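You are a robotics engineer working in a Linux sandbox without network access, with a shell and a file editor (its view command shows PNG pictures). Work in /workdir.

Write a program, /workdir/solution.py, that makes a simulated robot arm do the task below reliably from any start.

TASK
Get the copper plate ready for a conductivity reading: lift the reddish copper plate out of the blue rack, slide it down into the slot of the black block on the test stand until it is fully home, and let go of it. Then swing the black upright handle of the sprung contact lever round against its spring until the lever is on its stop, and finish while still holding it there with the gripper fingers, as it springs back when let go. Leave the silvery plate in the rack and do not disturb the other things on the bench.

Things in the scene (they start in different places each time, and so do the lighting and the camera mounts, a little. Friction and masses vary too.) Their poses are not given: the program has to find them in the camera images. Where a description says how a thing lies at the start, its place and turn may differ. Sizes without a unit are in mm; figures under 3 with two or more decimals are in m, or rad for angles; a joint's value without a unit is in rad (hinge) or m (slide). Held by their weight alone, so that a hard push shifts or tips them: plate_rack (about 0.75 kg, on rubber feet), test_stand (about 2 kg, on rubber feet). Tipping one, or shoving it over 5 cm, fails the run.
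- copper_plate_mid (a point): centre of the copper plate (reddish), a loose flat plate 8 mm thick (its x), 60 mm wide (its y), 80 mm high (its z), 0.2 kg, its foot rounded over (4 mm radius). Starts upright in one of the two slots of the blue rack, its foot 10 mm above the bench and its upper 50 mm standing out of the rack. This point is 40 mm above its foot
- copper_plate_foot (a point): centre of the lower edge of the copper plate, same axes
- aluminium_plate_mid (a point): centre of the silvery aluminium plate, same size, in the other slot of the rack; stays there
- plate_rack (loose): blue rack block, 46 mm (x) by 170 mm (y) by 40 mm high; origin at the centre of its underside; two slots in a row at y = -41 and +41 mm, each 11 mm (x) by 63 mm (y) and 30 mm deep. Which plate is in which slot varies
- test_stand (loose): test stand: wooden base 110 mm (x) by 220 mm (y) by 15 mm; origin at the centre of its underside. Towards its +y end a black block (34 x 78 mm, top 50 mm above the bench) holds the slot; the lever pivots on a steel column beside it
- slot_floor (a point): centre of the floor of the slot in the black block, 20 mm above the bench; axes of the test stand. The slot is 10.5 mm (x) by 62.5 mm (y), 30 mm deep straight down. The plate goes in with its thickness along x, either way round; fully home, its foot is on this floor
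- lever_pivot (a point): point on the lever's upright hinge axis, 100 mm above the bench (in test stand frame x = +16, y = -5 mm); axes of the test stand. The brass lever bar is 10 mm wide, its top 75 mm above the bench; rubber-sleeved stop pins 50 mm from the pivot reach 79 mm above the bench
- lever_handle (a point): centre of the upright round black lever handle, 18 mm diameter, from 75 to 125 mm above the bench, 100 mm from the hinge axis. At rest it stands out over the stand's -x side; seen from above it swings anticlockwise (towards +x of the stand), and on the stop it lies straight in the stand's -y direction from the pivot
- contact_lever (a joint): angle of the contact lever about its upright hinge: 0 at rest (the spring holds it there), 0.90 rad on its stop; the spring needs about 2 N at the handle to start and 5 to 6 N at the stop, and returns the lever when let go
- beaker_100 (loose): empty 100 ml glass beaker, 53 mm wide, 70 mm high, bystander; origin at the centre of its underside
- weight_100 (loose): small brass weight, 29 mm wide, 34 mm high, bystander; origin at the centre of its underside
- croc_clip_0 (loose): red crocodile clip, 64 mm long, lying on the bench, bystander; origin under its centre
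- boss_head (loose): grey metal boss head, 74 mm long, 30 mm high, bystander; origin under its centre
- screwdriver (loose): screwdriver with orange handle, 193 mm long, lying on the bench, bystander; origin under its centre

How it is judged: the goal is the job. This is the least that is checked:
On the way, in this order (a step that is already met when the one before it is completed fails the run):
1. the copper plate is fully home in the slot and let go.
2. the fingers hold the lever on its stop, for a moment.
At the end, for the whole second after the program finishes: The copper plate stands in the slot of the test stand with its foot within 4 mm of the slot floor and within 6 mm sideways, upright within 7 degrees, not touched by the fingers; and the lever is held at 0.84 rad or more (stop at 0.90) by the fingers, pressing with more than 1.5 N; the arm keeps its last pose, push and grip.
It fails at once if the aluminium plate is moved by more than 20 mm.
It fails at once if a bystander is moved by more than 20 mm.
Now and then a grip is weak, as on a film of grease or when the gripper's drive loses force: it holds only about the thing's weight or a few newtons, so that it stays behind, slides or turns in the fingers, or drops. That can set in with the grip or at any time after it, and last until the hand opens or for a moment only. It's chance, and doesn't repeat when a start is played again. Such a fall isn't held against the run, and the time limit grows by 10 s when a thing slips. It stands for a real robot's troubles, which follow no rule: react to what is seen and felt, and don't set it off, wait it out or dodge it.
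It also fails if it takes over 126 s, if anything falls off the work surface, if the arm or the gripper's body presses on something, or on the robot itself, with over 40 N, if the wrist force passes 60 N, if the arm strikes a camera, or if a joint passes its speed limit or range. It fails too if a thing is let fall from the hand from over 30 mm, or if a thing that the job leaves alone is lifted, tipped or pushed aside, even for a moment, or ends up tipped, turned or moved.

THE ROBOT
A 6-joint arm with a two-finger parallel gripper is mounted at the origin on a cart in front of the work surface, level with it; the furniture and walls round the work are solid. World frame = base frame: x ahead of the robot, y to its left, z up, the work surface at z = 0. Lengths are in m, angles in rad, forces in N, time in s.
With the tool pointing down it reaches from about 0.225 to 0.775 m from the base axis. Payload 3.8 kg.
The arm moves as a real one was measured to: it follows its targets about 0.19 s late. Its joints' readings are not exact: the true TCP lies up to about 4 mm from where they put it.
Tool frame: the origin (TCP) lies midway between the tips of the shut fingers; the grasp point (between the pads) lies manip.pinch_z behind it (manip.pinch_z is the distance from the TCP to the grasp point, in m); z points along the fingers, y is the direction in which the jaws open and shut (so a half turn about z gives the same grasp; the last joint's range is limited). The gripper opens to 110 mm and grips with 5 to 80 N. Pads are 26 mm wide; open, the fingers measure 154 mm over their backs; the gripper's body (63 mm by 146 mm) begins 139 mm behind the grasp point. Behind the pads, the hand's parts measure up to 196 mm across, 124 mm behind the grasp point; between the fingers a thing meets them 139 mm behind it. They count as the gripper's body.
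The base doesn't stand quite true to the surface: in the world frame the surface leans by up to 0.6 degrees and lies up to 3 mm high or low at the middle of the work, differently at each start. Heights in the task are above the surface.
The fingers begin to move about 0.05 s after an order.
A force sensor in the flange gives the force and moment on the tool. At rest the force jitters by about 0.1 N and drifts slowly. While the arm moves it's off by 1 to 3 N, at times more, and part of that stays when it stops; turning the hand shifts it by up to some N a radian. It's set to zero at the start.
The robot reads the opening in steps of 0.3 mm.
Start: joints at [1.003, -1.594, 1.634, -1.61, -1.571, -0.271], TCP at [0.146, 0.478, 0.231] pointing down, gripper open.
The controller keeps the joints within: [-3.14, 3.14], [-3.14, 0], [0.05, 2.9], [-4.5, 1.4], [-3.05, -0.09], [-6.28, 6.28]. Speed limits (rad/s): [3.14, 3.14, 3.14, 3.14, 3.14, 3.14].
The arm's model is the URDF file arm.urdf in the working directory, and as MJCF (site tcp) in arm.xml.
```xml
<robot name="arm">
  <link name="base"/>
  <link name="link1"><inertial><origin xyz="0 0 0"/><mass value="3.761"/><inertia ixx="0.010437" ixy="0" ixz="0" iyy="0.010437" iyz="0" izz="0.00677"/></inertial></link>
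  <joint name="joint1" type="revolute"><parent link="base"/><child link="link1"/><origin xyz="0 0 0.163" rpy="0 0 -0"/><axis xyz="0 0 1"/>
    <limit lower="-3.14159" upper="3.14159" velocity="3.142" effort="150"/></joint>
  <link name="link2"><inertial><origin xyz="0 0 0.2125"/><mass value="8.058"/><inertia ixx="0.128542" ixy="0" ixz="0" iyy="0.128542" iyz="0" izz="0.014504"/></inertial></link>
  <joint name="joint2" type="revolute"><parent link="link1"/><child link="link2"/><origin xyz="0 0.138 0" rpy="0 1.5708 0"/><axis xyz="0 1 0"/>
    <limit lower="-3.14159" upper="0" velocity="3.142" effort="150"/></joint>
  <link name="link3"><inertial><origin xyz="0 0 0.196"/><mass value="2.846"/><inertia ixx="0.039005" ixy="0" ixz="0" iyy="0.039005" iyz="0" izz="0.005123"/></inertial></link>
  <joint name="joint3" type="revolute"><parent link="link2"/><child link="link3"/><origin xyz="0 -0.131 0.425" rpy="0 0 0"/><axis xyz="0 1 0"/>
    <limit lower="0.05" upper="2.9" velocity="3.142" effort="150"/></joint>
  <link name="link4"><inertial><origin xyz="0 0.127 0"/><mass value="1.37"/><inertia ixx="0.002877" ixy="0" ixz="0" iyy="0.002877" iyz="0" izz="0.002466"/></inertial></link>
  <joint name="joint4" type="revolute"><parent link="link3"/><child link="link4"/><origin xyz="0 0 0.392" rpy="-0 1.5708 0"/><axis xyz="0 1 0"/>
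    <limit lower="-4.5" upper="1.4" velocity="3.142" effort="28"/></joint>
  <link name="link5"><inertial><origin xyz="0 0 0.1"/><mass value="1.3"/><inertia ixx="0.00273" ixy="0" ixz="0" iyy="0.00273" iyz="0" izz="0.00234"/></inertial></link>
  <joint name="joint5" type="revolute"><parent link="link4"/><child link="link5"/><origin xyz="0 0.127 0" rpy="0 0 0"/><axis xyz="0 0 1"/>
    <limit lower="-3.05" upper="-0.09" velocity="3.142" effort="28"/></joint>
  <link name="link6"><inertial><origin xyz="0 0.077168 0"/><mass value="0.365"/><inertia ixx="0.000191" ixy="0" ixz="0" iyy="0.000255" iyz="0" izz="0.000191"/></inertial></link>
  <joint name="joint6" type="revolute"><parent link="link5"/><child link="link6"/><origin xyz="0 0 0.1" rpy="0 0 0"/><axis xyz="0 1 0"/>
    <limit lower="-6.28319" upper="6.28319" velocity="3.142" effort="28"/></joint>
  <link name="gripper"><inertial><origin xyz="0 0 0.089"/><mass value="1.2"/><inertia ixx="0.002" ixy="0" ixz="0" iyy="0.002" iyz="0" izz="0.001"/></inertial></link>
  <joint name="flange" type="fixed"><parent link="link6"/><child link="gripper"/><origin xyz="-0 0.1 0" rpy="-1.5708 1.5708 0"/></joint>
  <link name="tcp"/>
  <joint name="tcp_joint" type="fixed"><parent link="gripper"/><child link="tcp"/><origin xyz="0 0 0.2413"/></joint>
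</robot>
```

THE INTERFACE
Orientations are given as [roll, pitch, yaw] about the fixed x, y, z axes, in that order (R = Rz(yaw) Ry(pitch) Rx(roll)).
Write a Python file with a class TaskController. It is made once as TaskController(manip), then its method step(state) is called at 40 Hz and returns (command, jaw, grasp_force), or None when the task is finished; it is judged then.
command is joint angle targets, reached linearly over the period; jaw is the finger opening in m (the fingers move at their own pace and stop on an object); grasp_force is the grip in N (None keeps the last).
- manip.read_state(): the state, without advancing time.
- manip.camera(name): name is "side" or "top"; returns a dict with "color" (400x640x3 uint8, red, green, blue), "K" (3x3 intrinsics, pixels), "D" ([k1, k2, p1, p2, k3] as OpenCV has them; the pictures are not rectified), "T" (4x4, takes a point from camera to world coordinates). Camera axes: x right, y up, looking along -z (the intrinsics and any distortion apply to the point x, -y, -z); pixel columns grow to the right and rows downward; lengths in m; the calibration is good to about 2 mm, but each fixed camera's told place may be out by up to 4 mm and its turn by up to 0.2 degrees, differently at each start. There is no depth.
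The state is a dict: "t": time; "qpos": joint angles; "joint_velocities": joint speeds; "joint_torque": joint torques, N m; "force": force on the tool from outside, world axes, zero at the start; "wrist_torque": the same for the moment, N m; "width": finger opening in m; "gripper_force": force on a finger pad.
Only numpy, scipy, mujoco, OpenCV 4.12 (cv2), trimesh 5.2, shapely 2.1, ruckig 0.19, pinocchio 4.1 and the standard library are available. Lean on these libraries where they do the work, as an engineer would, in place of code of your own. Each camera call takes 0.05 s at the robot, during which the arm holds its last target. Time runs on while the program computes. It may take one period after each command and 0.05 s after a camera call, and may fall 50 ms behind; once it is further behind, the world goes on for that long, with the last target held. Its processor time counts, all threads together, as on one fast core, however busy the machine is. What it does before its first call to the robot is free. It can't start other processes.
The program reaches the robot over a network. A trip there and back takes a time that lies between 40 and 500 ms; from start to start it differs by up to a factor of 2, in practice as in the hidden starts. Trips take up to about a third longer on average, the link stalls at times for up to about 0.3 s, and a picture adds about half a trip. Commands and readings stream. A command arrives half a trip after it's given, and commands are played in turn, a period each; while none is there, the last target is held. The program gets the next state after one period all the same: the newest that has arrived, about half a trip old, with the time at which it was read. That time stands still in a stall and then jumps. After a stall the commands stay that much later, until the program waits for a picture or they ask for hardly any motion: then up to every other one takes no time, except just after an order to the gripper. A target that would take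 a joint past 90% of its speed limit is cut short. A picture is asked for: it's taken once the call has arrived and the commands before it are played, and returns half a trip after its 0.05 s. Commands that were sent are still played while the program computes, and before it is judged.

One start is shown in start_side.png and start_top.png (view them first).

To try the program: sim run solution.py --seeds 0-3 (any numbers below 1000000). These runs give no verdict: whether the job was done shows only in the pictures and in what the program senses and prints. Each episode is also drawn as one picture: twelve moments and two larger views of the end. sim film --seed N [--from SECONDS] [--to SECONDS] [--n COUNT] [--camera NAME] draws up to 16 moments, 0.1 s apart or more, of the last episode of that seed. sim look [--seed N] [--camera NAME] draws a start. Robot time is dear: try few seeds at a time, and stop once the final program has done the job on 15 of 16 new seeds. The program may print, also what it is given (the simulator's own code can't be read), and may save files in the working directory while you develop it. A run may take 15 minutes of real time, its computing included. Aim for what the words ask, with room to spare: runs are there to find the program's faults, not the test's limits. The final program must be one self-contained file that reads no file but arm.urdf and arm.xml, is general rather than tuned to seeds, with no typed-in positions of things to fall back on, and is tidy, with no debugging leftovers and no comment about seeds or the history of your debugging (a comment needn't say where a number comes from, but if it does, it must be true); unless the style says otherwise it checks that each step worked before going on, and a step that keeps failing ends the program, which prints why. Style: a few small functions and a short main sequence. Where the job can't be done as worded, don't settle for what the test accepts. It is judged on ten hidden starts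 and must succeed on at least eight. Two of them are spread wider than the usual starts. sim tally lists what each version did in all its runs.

View /workdir/start_side.png

View /workdir/start_top.png

```bash
cd /workdir; ls -la; cat arm.xml; sim --help; nproc
```

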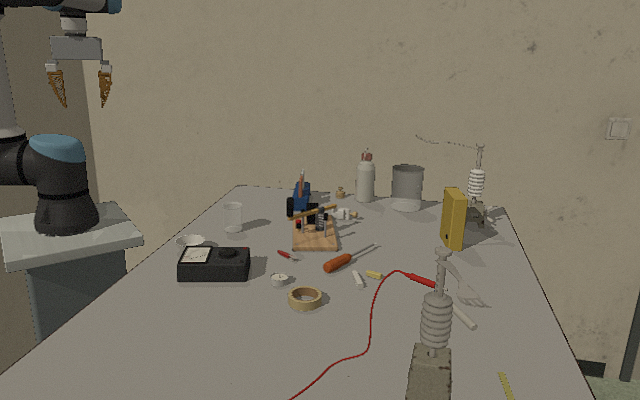

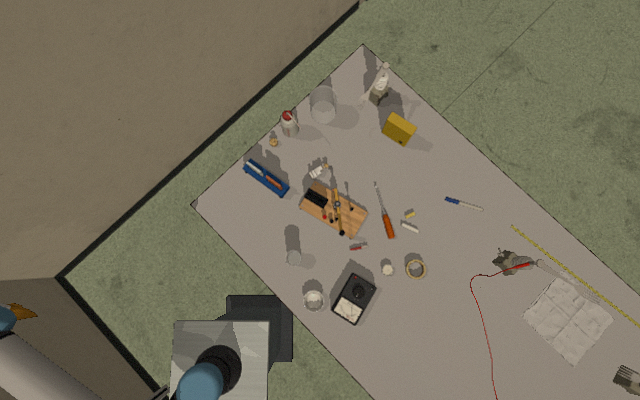

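```text
total 836
drwxr-xr-x  3 agent agent   4096 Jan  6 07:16 .
drwxr-xr-x 23 root  root    4096 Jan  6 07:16 ..
-rw-r--r--  1 agent agent   2853 Jan  1  1970 arm.urdf
-rw-r--r--  1 agent agent   1907 Jan  1  1970 arm.xml
drwxr-xr-x  2 agent agent   4096 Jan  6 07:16 pics
-rw-r--r--  1 agent agent 409059 Jan  1  1970 start_side.png
-rw-r--r--  1 agent agent 424310 Jan  1  1970 start_top.png
<mujoco model="arm">
  <compiler angle="radian" eulerseq="XYZ"/>
  <worldbody>
    <body name="link1" pos="0 0 0.163" euler="0 0 -0">
      <joint name="joint1" axis="0 0 1" range="-3.14159 3.14159" armature="2.93"/>
      <inertial pos="0 0 0" mass="3.761" fullinertia="0.010437 0.010437 0.00677 0 0 0"/>
      <body name="link2" pos="0 0.138 0" euler="0 1.5708 0">
        <joint name="joint2" axis="0 1 0" range="-3.14159 0" armature="2.94"/>
        <inertial pos="0 0 0.2125" mass="8.058" fullinertia="0.128542 0.128542 0.014504 0 0 0"/>
        <body name="link3" pos="0 -0.131 0.425" euler="0 0 0">
          <joint name="joint3" axis="0 1 0" range="0.05 2.9" armature="2.6"/>
          <inertial pos="0 0 0.196" mass="2.846" fullinertia="0.039005 0.039005 0.005123 0 0 0"/>
          <body name="link4" pos="0 0 0.392" euler="-0 1.5708 0">
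            <joint name="joint4" axis="0 1 0" range="-4.5 1.4" armature="0.307"/>
            <inertial pos="0 0.127 0" mass="1.37" fullinertia="0.002877 0.002877 0.002466 0 0 0"/>
            <body name="link5" pos="0 0.127 0" euler="0 0 0">
              <joint name="joint5" axis="0 0 1" range="-3.05 -0.09" armature="0.302"/>
              <inertial pos="0 0 0.1" mass="1.3" fullinertia="0.00273 0.00273 0.00234 0 0 0"/>
              <body name="link6" pos="0 0 0.1" euler="0 0 0">
                <joint name="joint6" axis="0 1 0" range="-6.28319 6.28319" armature="0.292"/>
                <inertial pos="0 0.077168 0" mass="0.365" fullinertia="0.000191 0.000255 0.000191 0 0 0"/>
                <body name="gripper" pos="-0 0.1 0" euler="-1.5708 1.5708 0">
                  <inertial pos="0 0 0.089" mass="1.2" diaginertia="0.002 0.002 0.001"/>
                  <site name="tcp" pos="0 0 0.2413"/>
                </body>
              </body>
            </body>
          </body>
        </body>
      </body>
    </body>
  </worldbody>
</mujoco>usage: sim [-h] {run,look,film,tally} ...

positional arguments:
  {run,look,film,tally}

options:
  -h, --help            show this help message and exit
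4
```

```bash
cd /workdir; sim run --help; sim look --help; sim film --help; sim tally; ls pics; python3 -c "import cv2,scipy,numpy;print(cv2.__version__,scipy.__version__,numpy.__version__)"; python3 -c "import matplotlib"; python3 -c "
import cv2
for n,(x,y) in dict(side=(250,150),top=(230,130)).items():
    im=cv2.imread(f'start_{n}.png');print(im.shape);cv2.imwrite(f'/tmp/z_{n}.png',cv2.resize(im[y:y+130,x:x+170],None,fx=7,fy=7,interpolation=cv2.INTER_CUBIC))
"
```

View /tmp/z_side.png

View /tmp/z_top.png

```text
usage: sim run [-h] [--seeds SEEDS] [--film] program

positional arguments:
  program

options:
  -h, --help     show this help message and exit
  --seeds SEEDS
  --film
usage: sim look [-h] [--seed SEED] [--camera CAMERA]

options:
  -h, --help       show this help message and exit
  --seed SEED
  --camera CAMERA
usage: sim film [-h] [--seed SEED] [--from START] [--to STOP] [--n N]
                [--camera CAMERA]

options:
  -h, --help       show this help message and exit
  --seed SEED
  --from START
  --to STOP
  --n N
  --camera CAMERA
no runs yet
4.12.0 1.16.1 2.3.5
(400, 640, 3)
(400, 640, 3)
Traceback (most recent call last):
  File "<string>", line 1, in <module>
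    import matplotlib
ModuleNotFoundError: No module named 'matplotlib'
```

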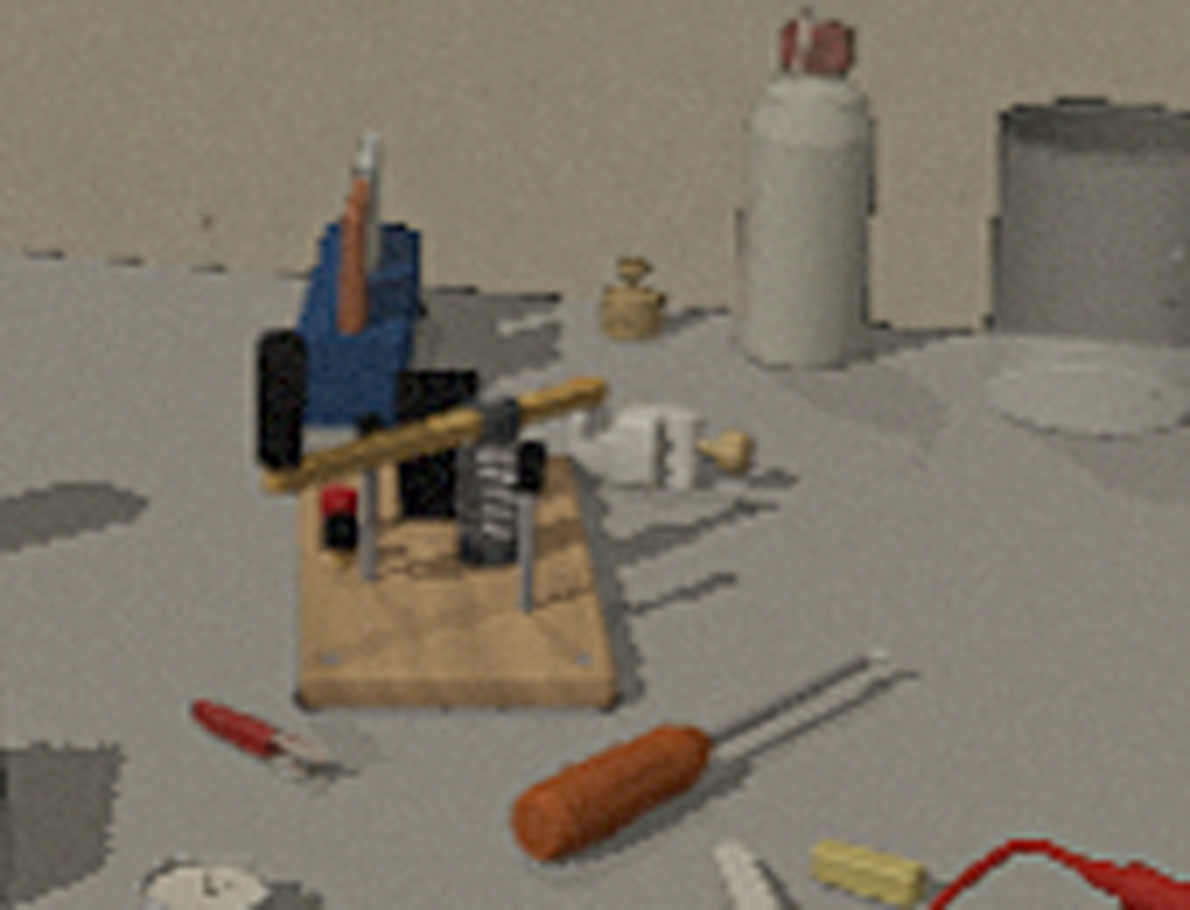

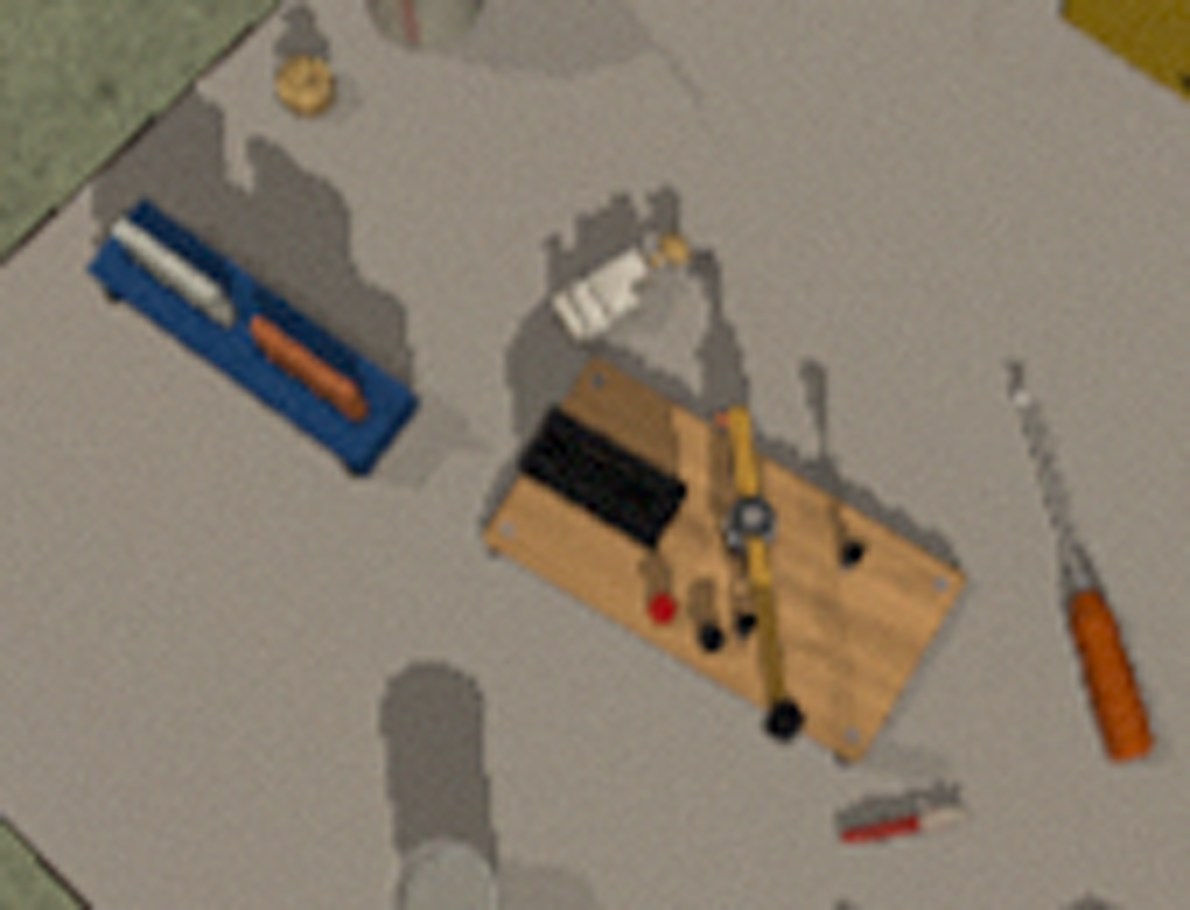

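```bash
cd /workdir; mkdir -p data; cat > cap.py <<'E'
import numpy as np, pickle, time, os
class TaskController:
    def __init__(s, manip):
        s.m=manip
        print([a for a in dir(manip) if not a.startswith('_')], manip.pinch_z)
        d={}
        for n in ('top','side'):
            d[n]=[manip.camera(n) for _ in range(2)]
        st=manip.read_state(); d['state']=st
        k=len(os.listdir('data'))
        pickle.dump(d,open(f'data/cap_{time.time_ns()}.pkl','wb'))
        np.set_printoptions(precision=4,suppress=True)
        print(st)
        for n in ('top','side'):
            c=d[n][0]; print(n,c['K'],c['D'],c['T'])
    def step(s,state): return None
E
sim run cap.py --seeds 0-7 2>&1 | head -120; ls data pics
```

```text
seed 0: ran (4.39 s)
  peaks (forces smoothed over 0.04 s; joint_speed as a share of its limit): {'wrist_N': 0.03, 'joint_speed': 0.0}
  printed:
    ['IKError', 'camera', 'pinch_z', 'read_state'] 0.0189
    {'t': 2.85, 'qpos': array([ 1.0027, -1.5943,  1.6338, -1.6103, -1.5708, -0.2713]), 'joint_velocities': array([ 0.0001,  0.0005,  0.0005, -0.0016,  0.0019, -0.0003]), 'joint_torque': array([ -0.0088, -23.8551, -24.5344,  -2.8057,  -0.0252,  -0.0142]), 'force': array([-0.0378, -0.0582, -0.1162]), 'wrist_torque': array([ 0.0035, -0.0094,  0.0013]), 'gripper_force': 0.0, 'width': 0.110536}
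    top [[399.3565   0.     322.8108]
     [  0.     399.3565 195.0029]
     [  0.       0.       1.    ]] [0.0215 0.     0.     0.     0.    ] [[ 0.0041  0.9902 -0.1396  0.3786]
     [-1.      0.0036 -0.0039 -0.3226]
     [-0.0033  0.1396  0.9902  1.3906]
     [ 0.      0.      0.      1.    ]]
    side [[494.0396   0.     315.8789]
     [  0.     494.0396 192.228 ]
     [  0.       0.       1.    ]] [0.0449 0.     0.     0.     0.    ] [[ 0.8228  0.1866 -0.5368 -0.1579]
     [-0.5678  0.2296 -0.7905 -1.3838]
     [-0.0243  0.9552  0.2949  0.4788]
     [ 0.      0.      0.      1.    ]]
seed 1: ran (3.76 s)
  peaks (forces smoothed over 0.04 s; joint_speed as a share of its limit): {'wrist_N': 0.02, 'joint_speed': 0.0}
  printed:
    ['IKError', 'camera', 'pinch_z', 'read_state'] 0.0189
    {'t': 2.275, 'qpos': array([ 1.0027, -1.5943,  1.6338, -1.6103, -1.5708, -0.2713]), 'joint_velocities': array([-0.    ,  0.0005,  0.0003,  0.0001, -0.0001, -0.0002]), 'joint_torque': array([ -0.2369, -23.4671, -24.5805,  -2.8233,  -0.0319,   0.    ]), 'force': array([0.0209, 0.0247, 0.1046]), 'wrist_torque': array([ 0.0054, -0.0079,  0.0021]), 'gripper_force': 0.0, 'width': 0.110536}
    top [[399.3565   0.     322.8108]
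     [  0.     399.3565 195.0029]
     [  0.       0.       1.    ]] [0.0215 0.     0.     0.     0.    ] [[-0.0192  0.9941 -0.107   0.3921]
     [-0.9998 -0.0184  0.0085 -0.3255]
     [ 0.0065  0.1071  0.9942  1.3862]
     [ 0.      0.      0.      1.    ]]
    side [[494.0396   0.     315.8789]
     [  0.     494.0396 192.228 ]
     [  0.       0.       1.    ]] [0.0449 0.     0.     0.     0.    ] [[ 0.8283  0.2005 -0.5231 -0.1363]
     [-0.56    0.2695 -0.7834 -1.3756]
     [-0.0161  0.9419  0.3355  0.5109]
     [ 0.      0.      0.      1.    ]]
seed 2: ran (4.18 s)
  peaks (forces smoothed over 0.04 s; joint_speed as a share of its limit): {'wrist_N': 0.02, 'joint_speed': 0.0}
  printed:
    ['IKError', 'camera', 'pinch_z', 'read_state'] 0.0189
    {'t': 2.6417, 'qpos': array([ 1.0027, -1.5943,  1.6338, -1.6103, -1.5708, -0.2713]), 'joint_velocities': array([ 0.0003,  0.0007,  0.0005, -0.0006, -0.0005, -0.0002]), 'joint_torque': array([  0.0696, -23.9306, -24.53  ,  -2.8044,  -0.0096,  -0.0256]), 'force': array([ 0.0025, -0.0208,  0.0827]), 'wrist_torque': array([ 0.0038, -0.0017, -0.0034]), 'gripper_force': 0.0, 'width': 0.110536}
    top [[399.3565   0.     322.8108]
     [  0.     399.3565 195.0029]
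     [  0.       0.       1.    ]] [0.0215 0.     0.     0.     0.    ] [[-0.0289  0.9902 -0.1367  0.3626]
     [-0.9995 -0.0304 -0.0092 -0.3426]
     [-0.0132  0.1364  0.9906  1.4106]
     [ 0.      0.      0.      1.    ]]
    side [[494.0396   0.     315.8789]
     [  0.     494.0396 192.228 ]
     [  0.       0.       1.    ]] [0.0449 0.     0.     0.     0.    ] [[ 0.8327  0.1785 -0.5241 -0.1368]
     [-0.5533  0.2313 -0.8002 -1.3856]
     [-0.0216  0.9564  0.2914  0.4904]
     [ 0.      0.      0.      1.    ]]
seed 3: ran (4.43 s)
  peaks (forces smoothed over 0.04 s; joint_speed as a share of its limit): {'wrist_N': 0.03, 'joint_speed': 0.0}
  printed:
    ['IKError', 'camera', 'pinch_z', 'read_state'] 0.0189
    {'t': 2.8833, 'qpos': array([ 1.0027, -1.5943,  1.6338, -1.6103, -1.5708, -0.2713]), 'joint_velocities': array([ 0.0001, -0.0004,  0.0006, -0.0001,  0.0004, -0.    ]), 'joint_torque': array([  0.2821, -23.9869, -24.5222,  -2.7925,   0.025 ,   0.0017]), 'force': array([-0.2146, -0.2234, -0.0318]), 'wrist_torque': array([-0.0029,  0.01  ,  0.0015]), 'gripper_force': 0.0, 'width': 0.110536}
    top [[399.3565   0.     322.8108]
     [  0.     399.3565 195.0029]
     [  0.       0.       1.    ]] [0.0215 0.     0.     0.     0.    ] [[-0.0124  0.9911 -0.1325  0.3667]
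     [-0.9999 -0.0134 -0.0066 -0.3374]
     [-0.0083  0.1324  0.9912  1.4028]
     [ 0.      0.      0.      1.    ]]
    side [[494.0396   0.     315.8789]
     [  0.     494.0396 192.228 ]
     [  0.       0.       1.    ]] [0.0449 0.     0.     0.     0.    ] [[ 0.8336  0.141  -0.534  -0.1632]
     [-0.5512  0.2738 -0.7882 -1.387 ]
     [ 0.0351  0.9514  0.3059  0.4834]
     [ 0.      0.      0.      1.    ]]
seed 4: ran (4.66 s)
  peaks (forces smoothed over 0.04 s; joint_speed as a share of its limit): {'wrist_N': 0.02, 'joint_speed': 0.0}
  printed:
    ['IKError', 'camera', 'pinch_z', 'read_state'] 0.0189
    {'t': 3.1083, 'qpos': array([ 1.0027, -1.5943,  1.6338, -1.6103, -1.5708, -0.2713]), 'joint_velocities': array([0.0007, 0.0002, 0.0005, 0.0002, 0.0002, 0.0001]), 'joint_torque': array([ -0.1721, -23.4594, -24.5809,  -2.8202,  -0.0147,   0.0433]), 'force': array([0.0833, 0.0065, 0.1021]), 'wrist_torque': array([-0.0087, -0.0042,  0.    ]), 'gripper_force': 0.0, 'width': 0.110536}
    top [[399.3565   0.     322.8108]
     [  0.     399.3565 195.0029]
     [  0.       0.       1.    ]] [0.0215 0.     0.     0.     0.    ] [[-0.0314  0.9902 -0.1358  0.3905]
     [-0.9995 -0.0302  0.0108 -0.3253]
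     [ 0.0066  0.1361  0.9907  1.3864]
     [ 0.      0.      0.      1.    ]]
    side [[494.0396   0.     315.8789]
     [  0.     494.0396 192.228 ]
     [  0.       0.       1.    ]] [0.0449 0.     0.     0.     0.    ] [[ 0.825   0.1632 -0.5411 -0.1484]
     [-0.5649  0.2681 -0.7804 -1.373 ]
     [ 0.0177  0.9495  0.3134  0.5142]
     [ 0.      0.      0.      1.    ]]
seed 5: ran (4.6 s)
  peaks (forces smoothed over 0.04 s; joint_speed as a share of its limit): {'wrist_N': 0.03, 'joint_speed': 0.0}
  printed:
    ['IKError', 'camera', 'pinch_z', 'read_state'] 0.0189
    {'t': 3.05, 'qpos': array([ 1.0027, -1.5943,  1.6338, -1.6103, -1.5708, -0.2713]), 'joint_velocities': array([-0.0008, -0.0006, -0.0006,  0.0005,  0.0002,  0.0004]), 'joint_torque': array([ -0.0165, -23.9624, -24.5202,  -2.7783,  -0.0136,  -0.0118]), 'force': array([-0.073 , -0.0321, -0.0061]), 'wrist_torque': array([-0.0172, -0.0015, -0.0073]), 'gripper_force': 0.0, 'width': 0.110536}
    top [[399.3565   0.     322.8108]
     [  0.     399.3565 195.0029]
     [  0.       0.       1.    ]] [0.0215 0.     0.     0.     0.    ] [[-0.0184  0.989  -0.1467  0.3564]
     [-0.9998 -0.0193 -0.0045 -0.3393]
     [-0.0073  0.1466  0.9892  1.411 ]
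     [ 0.      0.      0.      1.    ]]
    side [[494.0396   0.     315.8789]
     [  0.     494.0396 192.228 ]
     [  0.       0.       1.    ]] [0.0449 0.     0.     0.     0.    ] [[ 0.843   0.1805 -0.5068 -0.1283]
     [-0.5374  0.2385 -0.8089 -1.3901]
     [-0.0251  0.9542  0.298   0.4797]
     [ 0.      0.      0.      1.    ]]
seed 6: ran (4.56 s)
  peaks (forces smoothed over 0.04 s; joint_speed as a share of its limit): {'wrist_N': 0.03, 'joint_speed': 0.0}
  printed:
    ['IKError', 'camera', 'pinch_z', 'read_state'] 0.0189
    {'t': 2.9917, 'qpos': array([ 1.0027, -1.5943,  1.6338, -1.6103, -1.5708, -0.2713]), 'joint_velocities': array([-0.0009, -0.0007, -0.0002, -0.0001, -0.0001,  0.0009]), 'joint_torque': array([ -0.2044, -23.5665, -24.5823,  -2.802 ,  -0.0327,   0.0241]), 'force': array([-0.0822,  0.107 ,  0.0895]), 'wrist_torque': array([-0.0047,  0.0048,  0.0072]), 'gripper_force': 0.0, 'width': 0.110536}
    top [[399.3565   0.     322.8108]
     [  0.     399.3565 195.0029]
     [  0.       0.       1.    ]] [0.0215 0.     0.     0.     0.    ] [[ 0.0229  0.9919 -0.1247  0.3749]
     [-0.9997  0.0222 -0.0074 -0.3489]
     [-0.0046  0.1249  0.9922  1.415 ]
     [ 0.      0.      0.      1.    ]]
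    side [[494.0396   0.     315.8789]
     [  0.     494.0396 192.228 ]
     [  0.       0.       1.    ]] [0.0449 0.     0.     0.     0.    ] [[ 0.8356  0.1752 -0.5207 -0.1507]
     [-0.5494  0.2624 -0.7933 -1.3889]
     [-0.0024  0.9489  0.3155  0.5101]
     [ 0.      0.      0.      1.    ]]
seed 7: ran (4.58 s)
data:
cap_1799219835020221132.pkl
cap_1799219835225819623.pkl
cap_1799219835517658806.pkl
cap_1799219836024865648.pkl
cap_1799219849855955263.pkl
cap_1799219850044165020.pkl
cap_1799219850391693521.pkl
cap_1799219850717831999.pkl

pics:
```

```bash
cd /workdir; cat > /tmp/m.py <<'E'
import pickle,glob,cv2,numpy as np
fs=sorted(glob.glob('data/cap*.pkl'))
for n in ('top','side'):
    ims=[]
    for f in fs:
        d=pickle.load(open(f,'rb')); im=d[n][0]['color'][...,::-1]
        if n=='top': print(f,d['top'][0]['T'][:3,3], np.std(d[n][0]['color'].astype(float)-d[n][1]['color']))
        ims.append(cv2.resize(im[70:330,190:490] if n=='top' else im[110:330,150:450],None,fx=1.6,fy=1.6,interpolation=cv2.INTER_CUBIC))
    cv2.imwrite(f'/tmp/m_{n}.png',np.vstack([np.hstack(ims[:4]),np.hstack(ims[4:8])]))
E
python3 /tmp/m.py
```

View /tmp/m_top.png

View /tmp/m_side.png

```text
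data/cap_1799219835020221132.pkl [ 0.39207555 -0.32550083  1.38618485] 3.2991625072073067
data/cap_1799219835225819623.pkl [ 0.3666581  -0.33742303  1.40277265] 3.284400340473382
data/cap_1799219835517658806.pkl [ 0.37859363 -0.32255398  1.39062288] 3.220587570583651
data/cap_1799219836024865648.pkl [ 0.36263828 -0.34261833  1.41061621] 3.4053745808753226
data/cap_1799219849855955263.pkl [ 0.35643715 -0.33934374  1.41100152] 3.4370002780667925
data/cap_1799219850044165020.pkl [ 0.39051306 -0.32532074  1.38636471] 3.3795753176028187
data/cap_1799219850391693521.pkl [ 0.37491156 -0.34889646  1.41499001] 3.476774332524729
data/cap_1799219850717831999.pkl [ 0.37595176 -0.32749567  1.38182542] 3.6079493608830693
```

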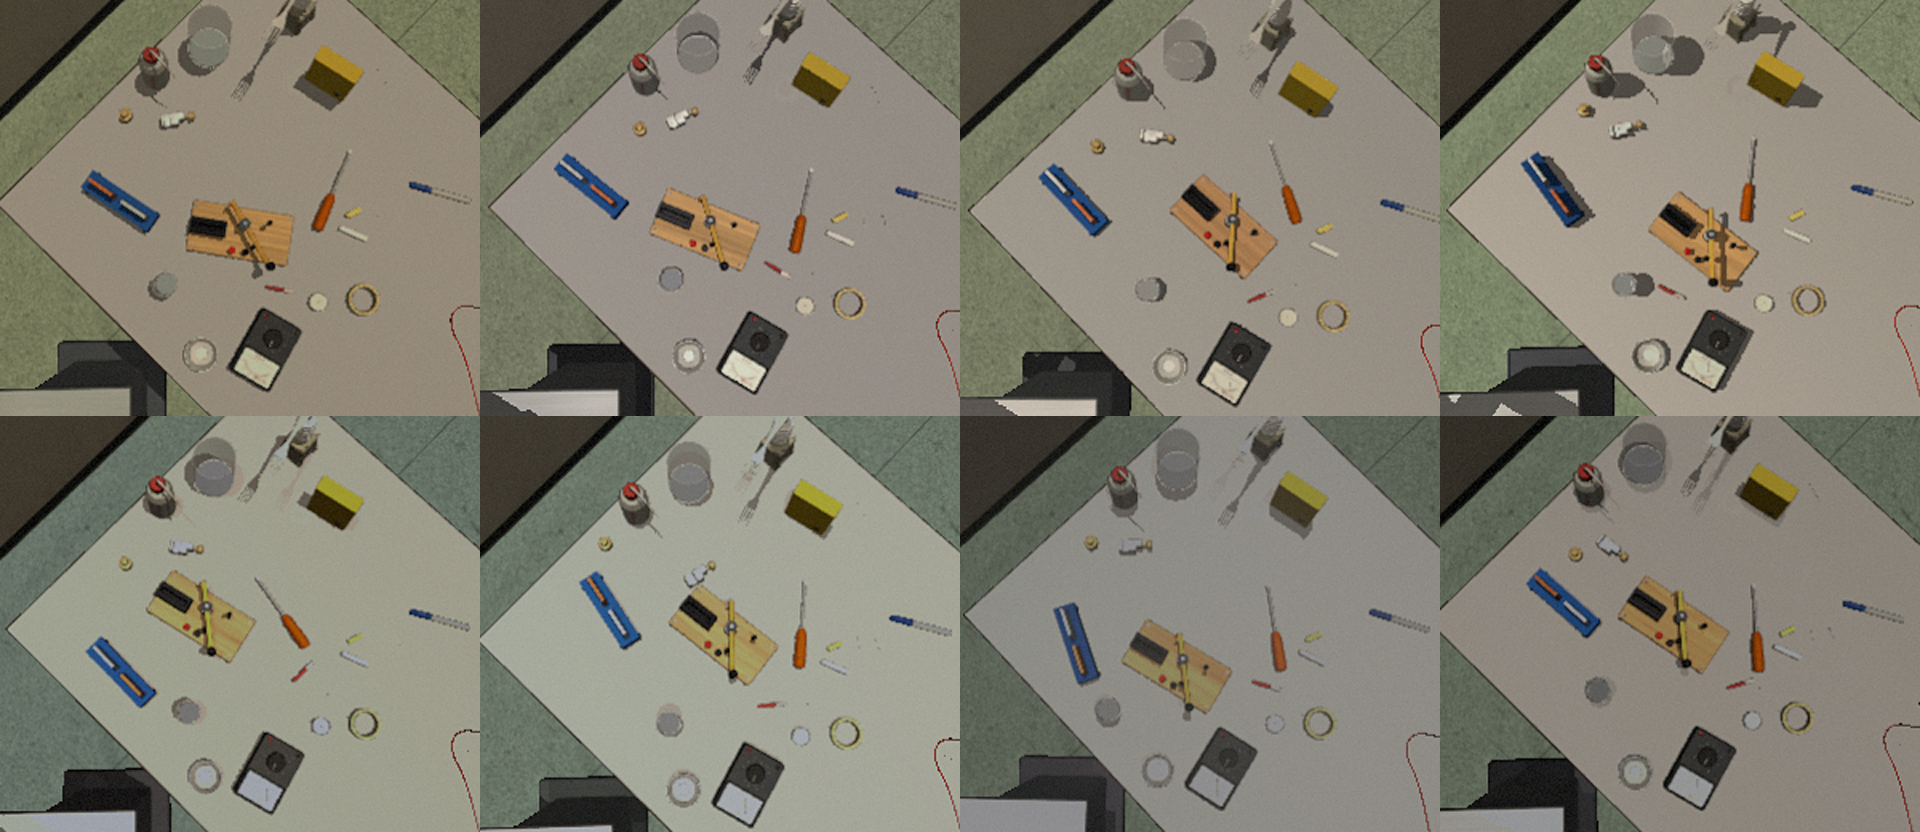

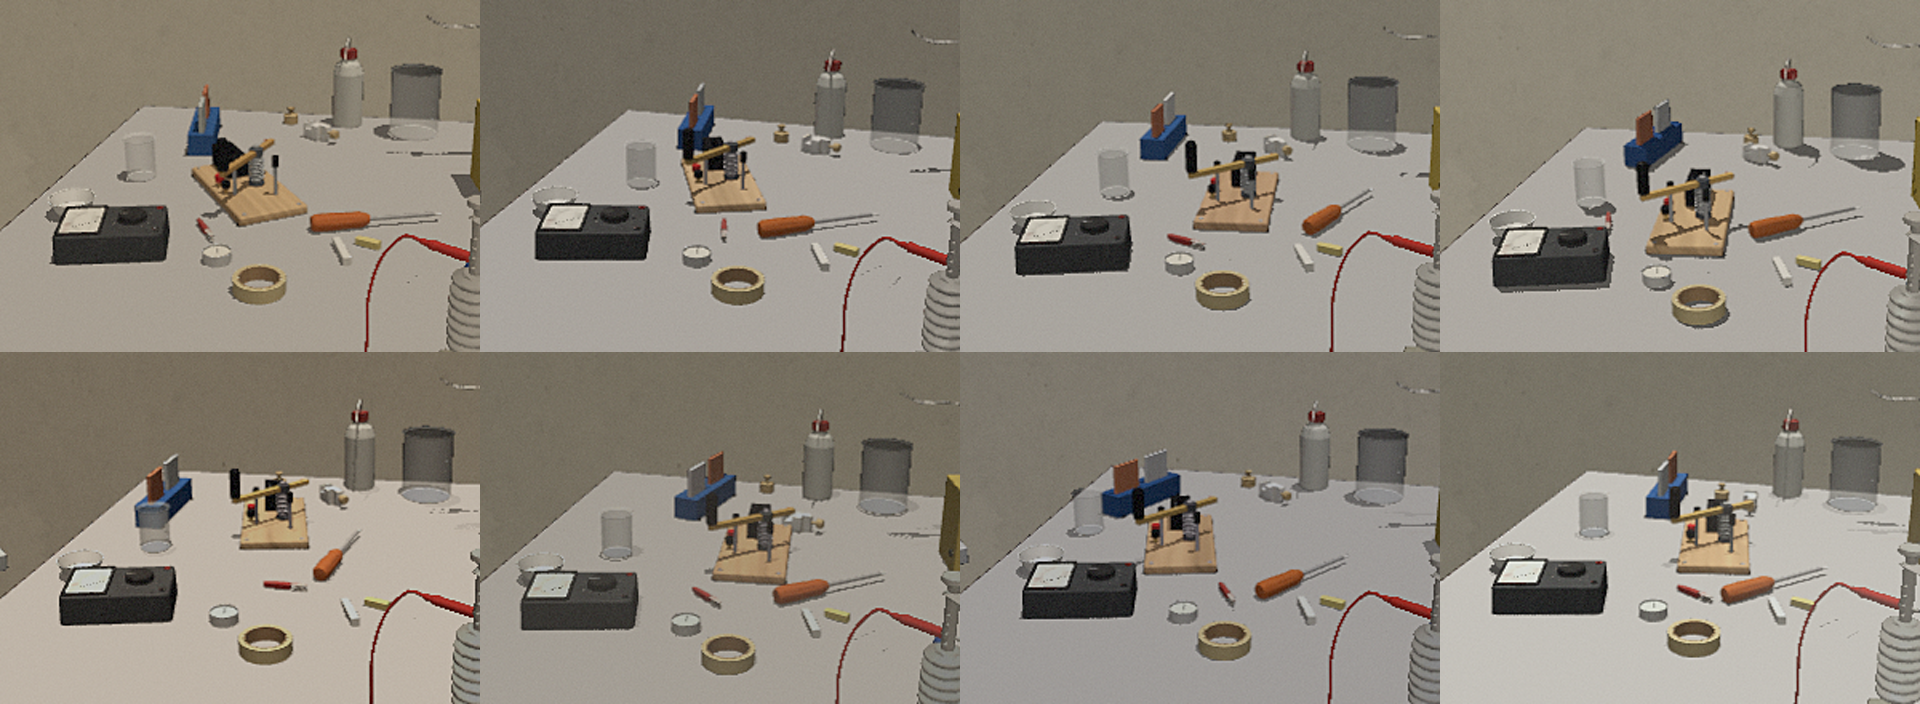

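```bash
cd /workdir; cat > /tmp/v0.py <<'E'
import pickle,glob,cv2,numpy as np
fs=sorted(glob.glob('data/cap*.pkl'))
def project(cam,P):
    T=cam['T']; p=(P-T[:3,3])@T[:3,:3]*[1,-1,-1]
    u=p[...,:2]/p[...,2:]; r=(u**2).sum(-1,keepdims=True); k=cam['D']
    u=u*(1+k[0]*r+k[1]*r*r+k[4]*r**3)
    return u*np.diag(cam['K'])[:2]+cam['K'][:2,2]
def rect(cam,img,x,y,a,z,w,h,res):
    gx,gy=np.meshgrid(np.arange(-w,w+1e-9,res),np.arange(h,-h-1e-9,-res))
    c,s=np.cos(a),np.sin(a)
    P=np.dstack([x+c*gx-s*gy,y+s*gx+c*gy,gx*0+z])
    return cv2.remap(img,project(cam,P).astype(np.float32),None,cv2.INTER_CUBIC)
if __name__=='__main__':
  rows=[]
  for f in fs:
    d=pickle.load(open(f,'rb')); cam=d['top'][0]; im=(cam['color'].astype(np.float32)+d['top'][1]['color'])/2
    R=rect(cam,im,.5,-.3,-np.pi/2,0.015,.4,.3,.002)
    w=np.median(R.reshape(-1,3),0); print(w)
    N=R/w
    ch=(N[...,0]-N[...,2])/(N.sum(-1)/3+.1); g=(N[...,0]-N[...,1])/(N.sum(-1)/3+.1)
    rows.append(np.hstack([np.clip(N[...,::-1]*140,0,255),np.dstack([np.clip(128+ch*128,0,255)]*3)]))
  cv2.imwrite('/tmp/a.png',np.vstack([np.hstack(rows[i:i+2]) for i in range(0,8,2)]))
E
python3 /tmp/v0.py
```

View /tmp/a.png

```text
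[148.47021 137.71042 120.62972]
[149.98337 142.29242 134.63036]
[152.27432 143.97089 133.03079]
[161.38231 151.70671 138.70135]
[158.36539 159.15744 142.35939]
[164.52486 166.72179 153.15218]
[141.61905 140.2616  133.61731]
[139.84685 132.86113 123.85187]
[ WARN:0@0.406] global loadsave.cpp:1063 imwrite_ Unsupported depth image for selected encoder is fallbacked to CV_8U.
```

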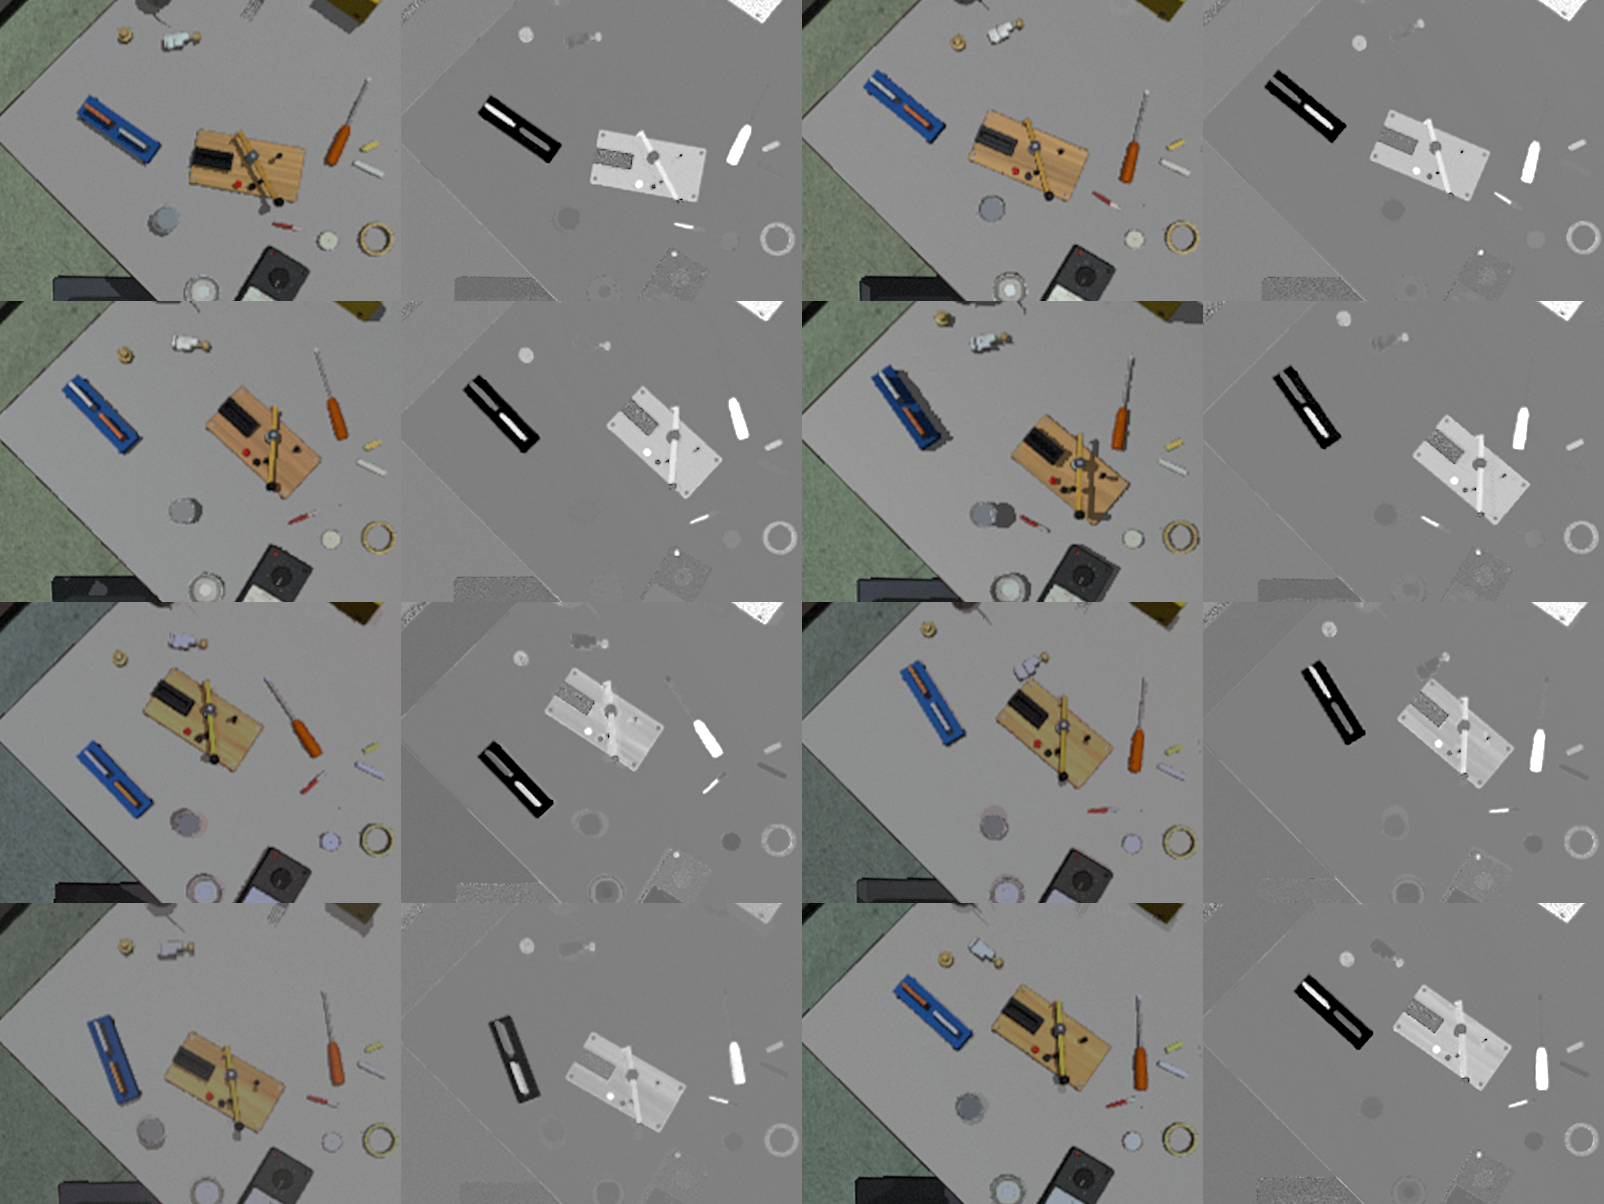

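```bash
cd /workdir; cat > /tmp/v1.py <<'E'
import sys; sys.path.insert(0,'/tmp')
from v0 import *
import itertools,time
from scipy.optimize import least_squares
from scipy.special import expit
def warm(im,white):
    N=im/white
    return (N[...,0]-N[...,2])/(N.mean(-1)+.1)
def place(pose,P):
    x,y,a=pose; c,s=np.cos(a),np.sin(a)
    return np.asarray(P)@np.array([[c,s,0],[-s,c,0],[0,0,1]])+[x,y,0]
def corners(sx,sy,z0,z1): return np.array(list(itertools.product((-sx/2,sx/2),(-sy/2,sy/2),(z0,z1))))
def depth(cam,P,px):
    uv=project(cam,P); h=uv[cv2.convexHull(uv.astype(np.float32),returnPoints=False)[:,0]]
    e=np.roll(h,-1,0)-h; n=np.c_[-e[:,1],e[:,0]]/np.linalg.norm(e,axis=1)[:,None]
    return (px@n.T-(h*n).sum(1)).min(1)
def unproj(cam,px,z):
    u=cv2.undistortPoints(np.float64(px).reshape(-1,1,2),cam['K'],cam['D'])[:,0]
    r=np.c_[u[:,0],-u[:,1],-np.ones(len(u))]@cam['T'][:3,:3].T; o=cam['T'][:3,3]
    return o+r*((z-o[2])/r[:,2:])
def find(cam,m,thr,size):
    mask=(m>thr).astype(np.uint8)
    best=None
    for c in cv2.findContours(mask,cv2.RETR_EXTERNAL,cv2.CHAIN_APPROX_NONE)[0]:
        if len(c)<40: continue
        P=unproj(cam,c,size[2]/2)[:,:2]
        (x,y),(w,h),a=cv2.minAreaRect(np.float32(P)); a=np.radians(a)
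        if w>h: w,h,a=h,w,a-np.pi/2
        e=abs(w-size[0])+abs(h-size[1])
        if best is None or e<best[0]: best=(e,np.array([x,y,a]))
    return best
def fit(cam,m,box,pose):
    px=np.dstack(np.meshgrid(np.arange(640),np.arange(400))).reshape(-1,2).astype(float); v=m.ravel()
    for it in range(2):
        d=depth(cam,place(pose,box),px); k=np.abs(d)<4; px,v,d=px[k],v[k],d[k]
        lev=np.median(v[(d>1)&(d<2.5)]); t=np.clip(v/lev,0,1)
        r=least_squares(lambda p:expit((depth(cam,place(p[:3],box),px)+p[3])/.3)-t,[*pose,0],x_scale=[.003,.003,.03,1],loss='soft_l1',f_scale=.2)
        pose=r.x[:3]
    return pose,r.x[3],np.sqrt(np.mean(r.fun**2))
out=[];A={};poses=[]
for f in fs:
    d=pickle.load(open(f,'rb')); cam=d['top'][0]; im=(cam['color'].astype(np.float32)+d['top'][1]['color'])/2
    w=np.median(rect(cam,im,.5,-.3,0,0,.25,.25,.01).reshape(-1,3),0); m=warm(im,w)
    t=time.time()
    e,p=find(cam,m,.3,(.11,.22,.015)); ps,b,r=fit(cam,m,corners(.11,.22,0.002,.015),p)
    if np.cos(ps[2]+.5)<0: ps[2]+=np.pi
    print('stand',round(e,3),ps.round(4),round(b,2),round(r,3),end=' ')
    e,p=find(cam,-m,.3,(.046,.17,.04)); pr,b,r=fit(cam,-m,corners(.046,.17,0.002,.04),p)
    print('rack',round(e,3),pr.round(4),round(b,2),round(r,3),round(time.time()-t,2))
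    poses.append((ps,pr))
    for z in (.015,.05,.075,.125): A.setdefault(z,[]).append(rect(cam,im/w*140,*ps,z,.08,.13,.00033333))
    for z in (.04,.09): A.setdefault(z,[]).append(rect(cam,im/w*140,*pr,z,.04,.13,.00033333))
pickle.dump(poses,open('/tmp/poses.pkl','wb'))
M={z:np.mean(a,0).astype(np.float32) for z,a in A.items()}
pickle.dump(A,open('/tmp/A.pkl','wb'))
cv2.imwrite('/tmp/a.png',(np.clip(np.hstack([M[z] for z in (.05,.075,.125,.04,.09)])[...,::-1]/255,0,1)**.6*255).astype(np.uint8))
E
python3 /tmp/v1.py
```

View /tmp/a.png

```text
stand 0.014 [ 0.4691 -0.3936 -0.1806] -0.25 0.22 rack 0.007 [ 0.5404 -0.1384 -0.6081] -0.23 0.107 0.15
stand 0.013 [ 0.4902 -0.3532 -0.3993] -0.29 0.222 rack 0.009 [ 0.586  -0.1061 -0.685 ] -0.27 0.107 0.14
stand 0.017 [ 0.518  -0.4267 -0.7416] -0.29 0.235 rack 0.01 [ 0.573  -0.1023 -0.8091] -0.16 0.103 0.12
stand 0.013 [ 0.4633 -0.4359 -0.6966] -0.23 0.22 rack 0.01 [ 0.5856 -0.1092 -0.9637] -0.44 0.111 0.11
stand 0.017 [ 0.5666 -0.3063 -0.5817] -0.22 0.239 rack 0.005 [ 0.4441 -0.1307 -0.8093] -0.42 0.09 0.14
stand 0.016 [ 0.5381 -0.4049 -0.7042] -0.23 0.238 rack 0.007 [ 0.5972 -0.1616 -1.0165] -0.34 0.113 0.12
stand 0.011 [ 0.4424 -0.3488 -0.5246] -0.06 0.217 rack 0.005 [ 0.4868 -0.1278 -1.2127] -0.46 0.093 0.13
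stand 0.015 [ 0.5322 -0.3981 -0.6134] -0.26 0.237 rack 0.009 [ 0.5802 -0.1624 -0.7371] -0.25 0.102 0.11
```

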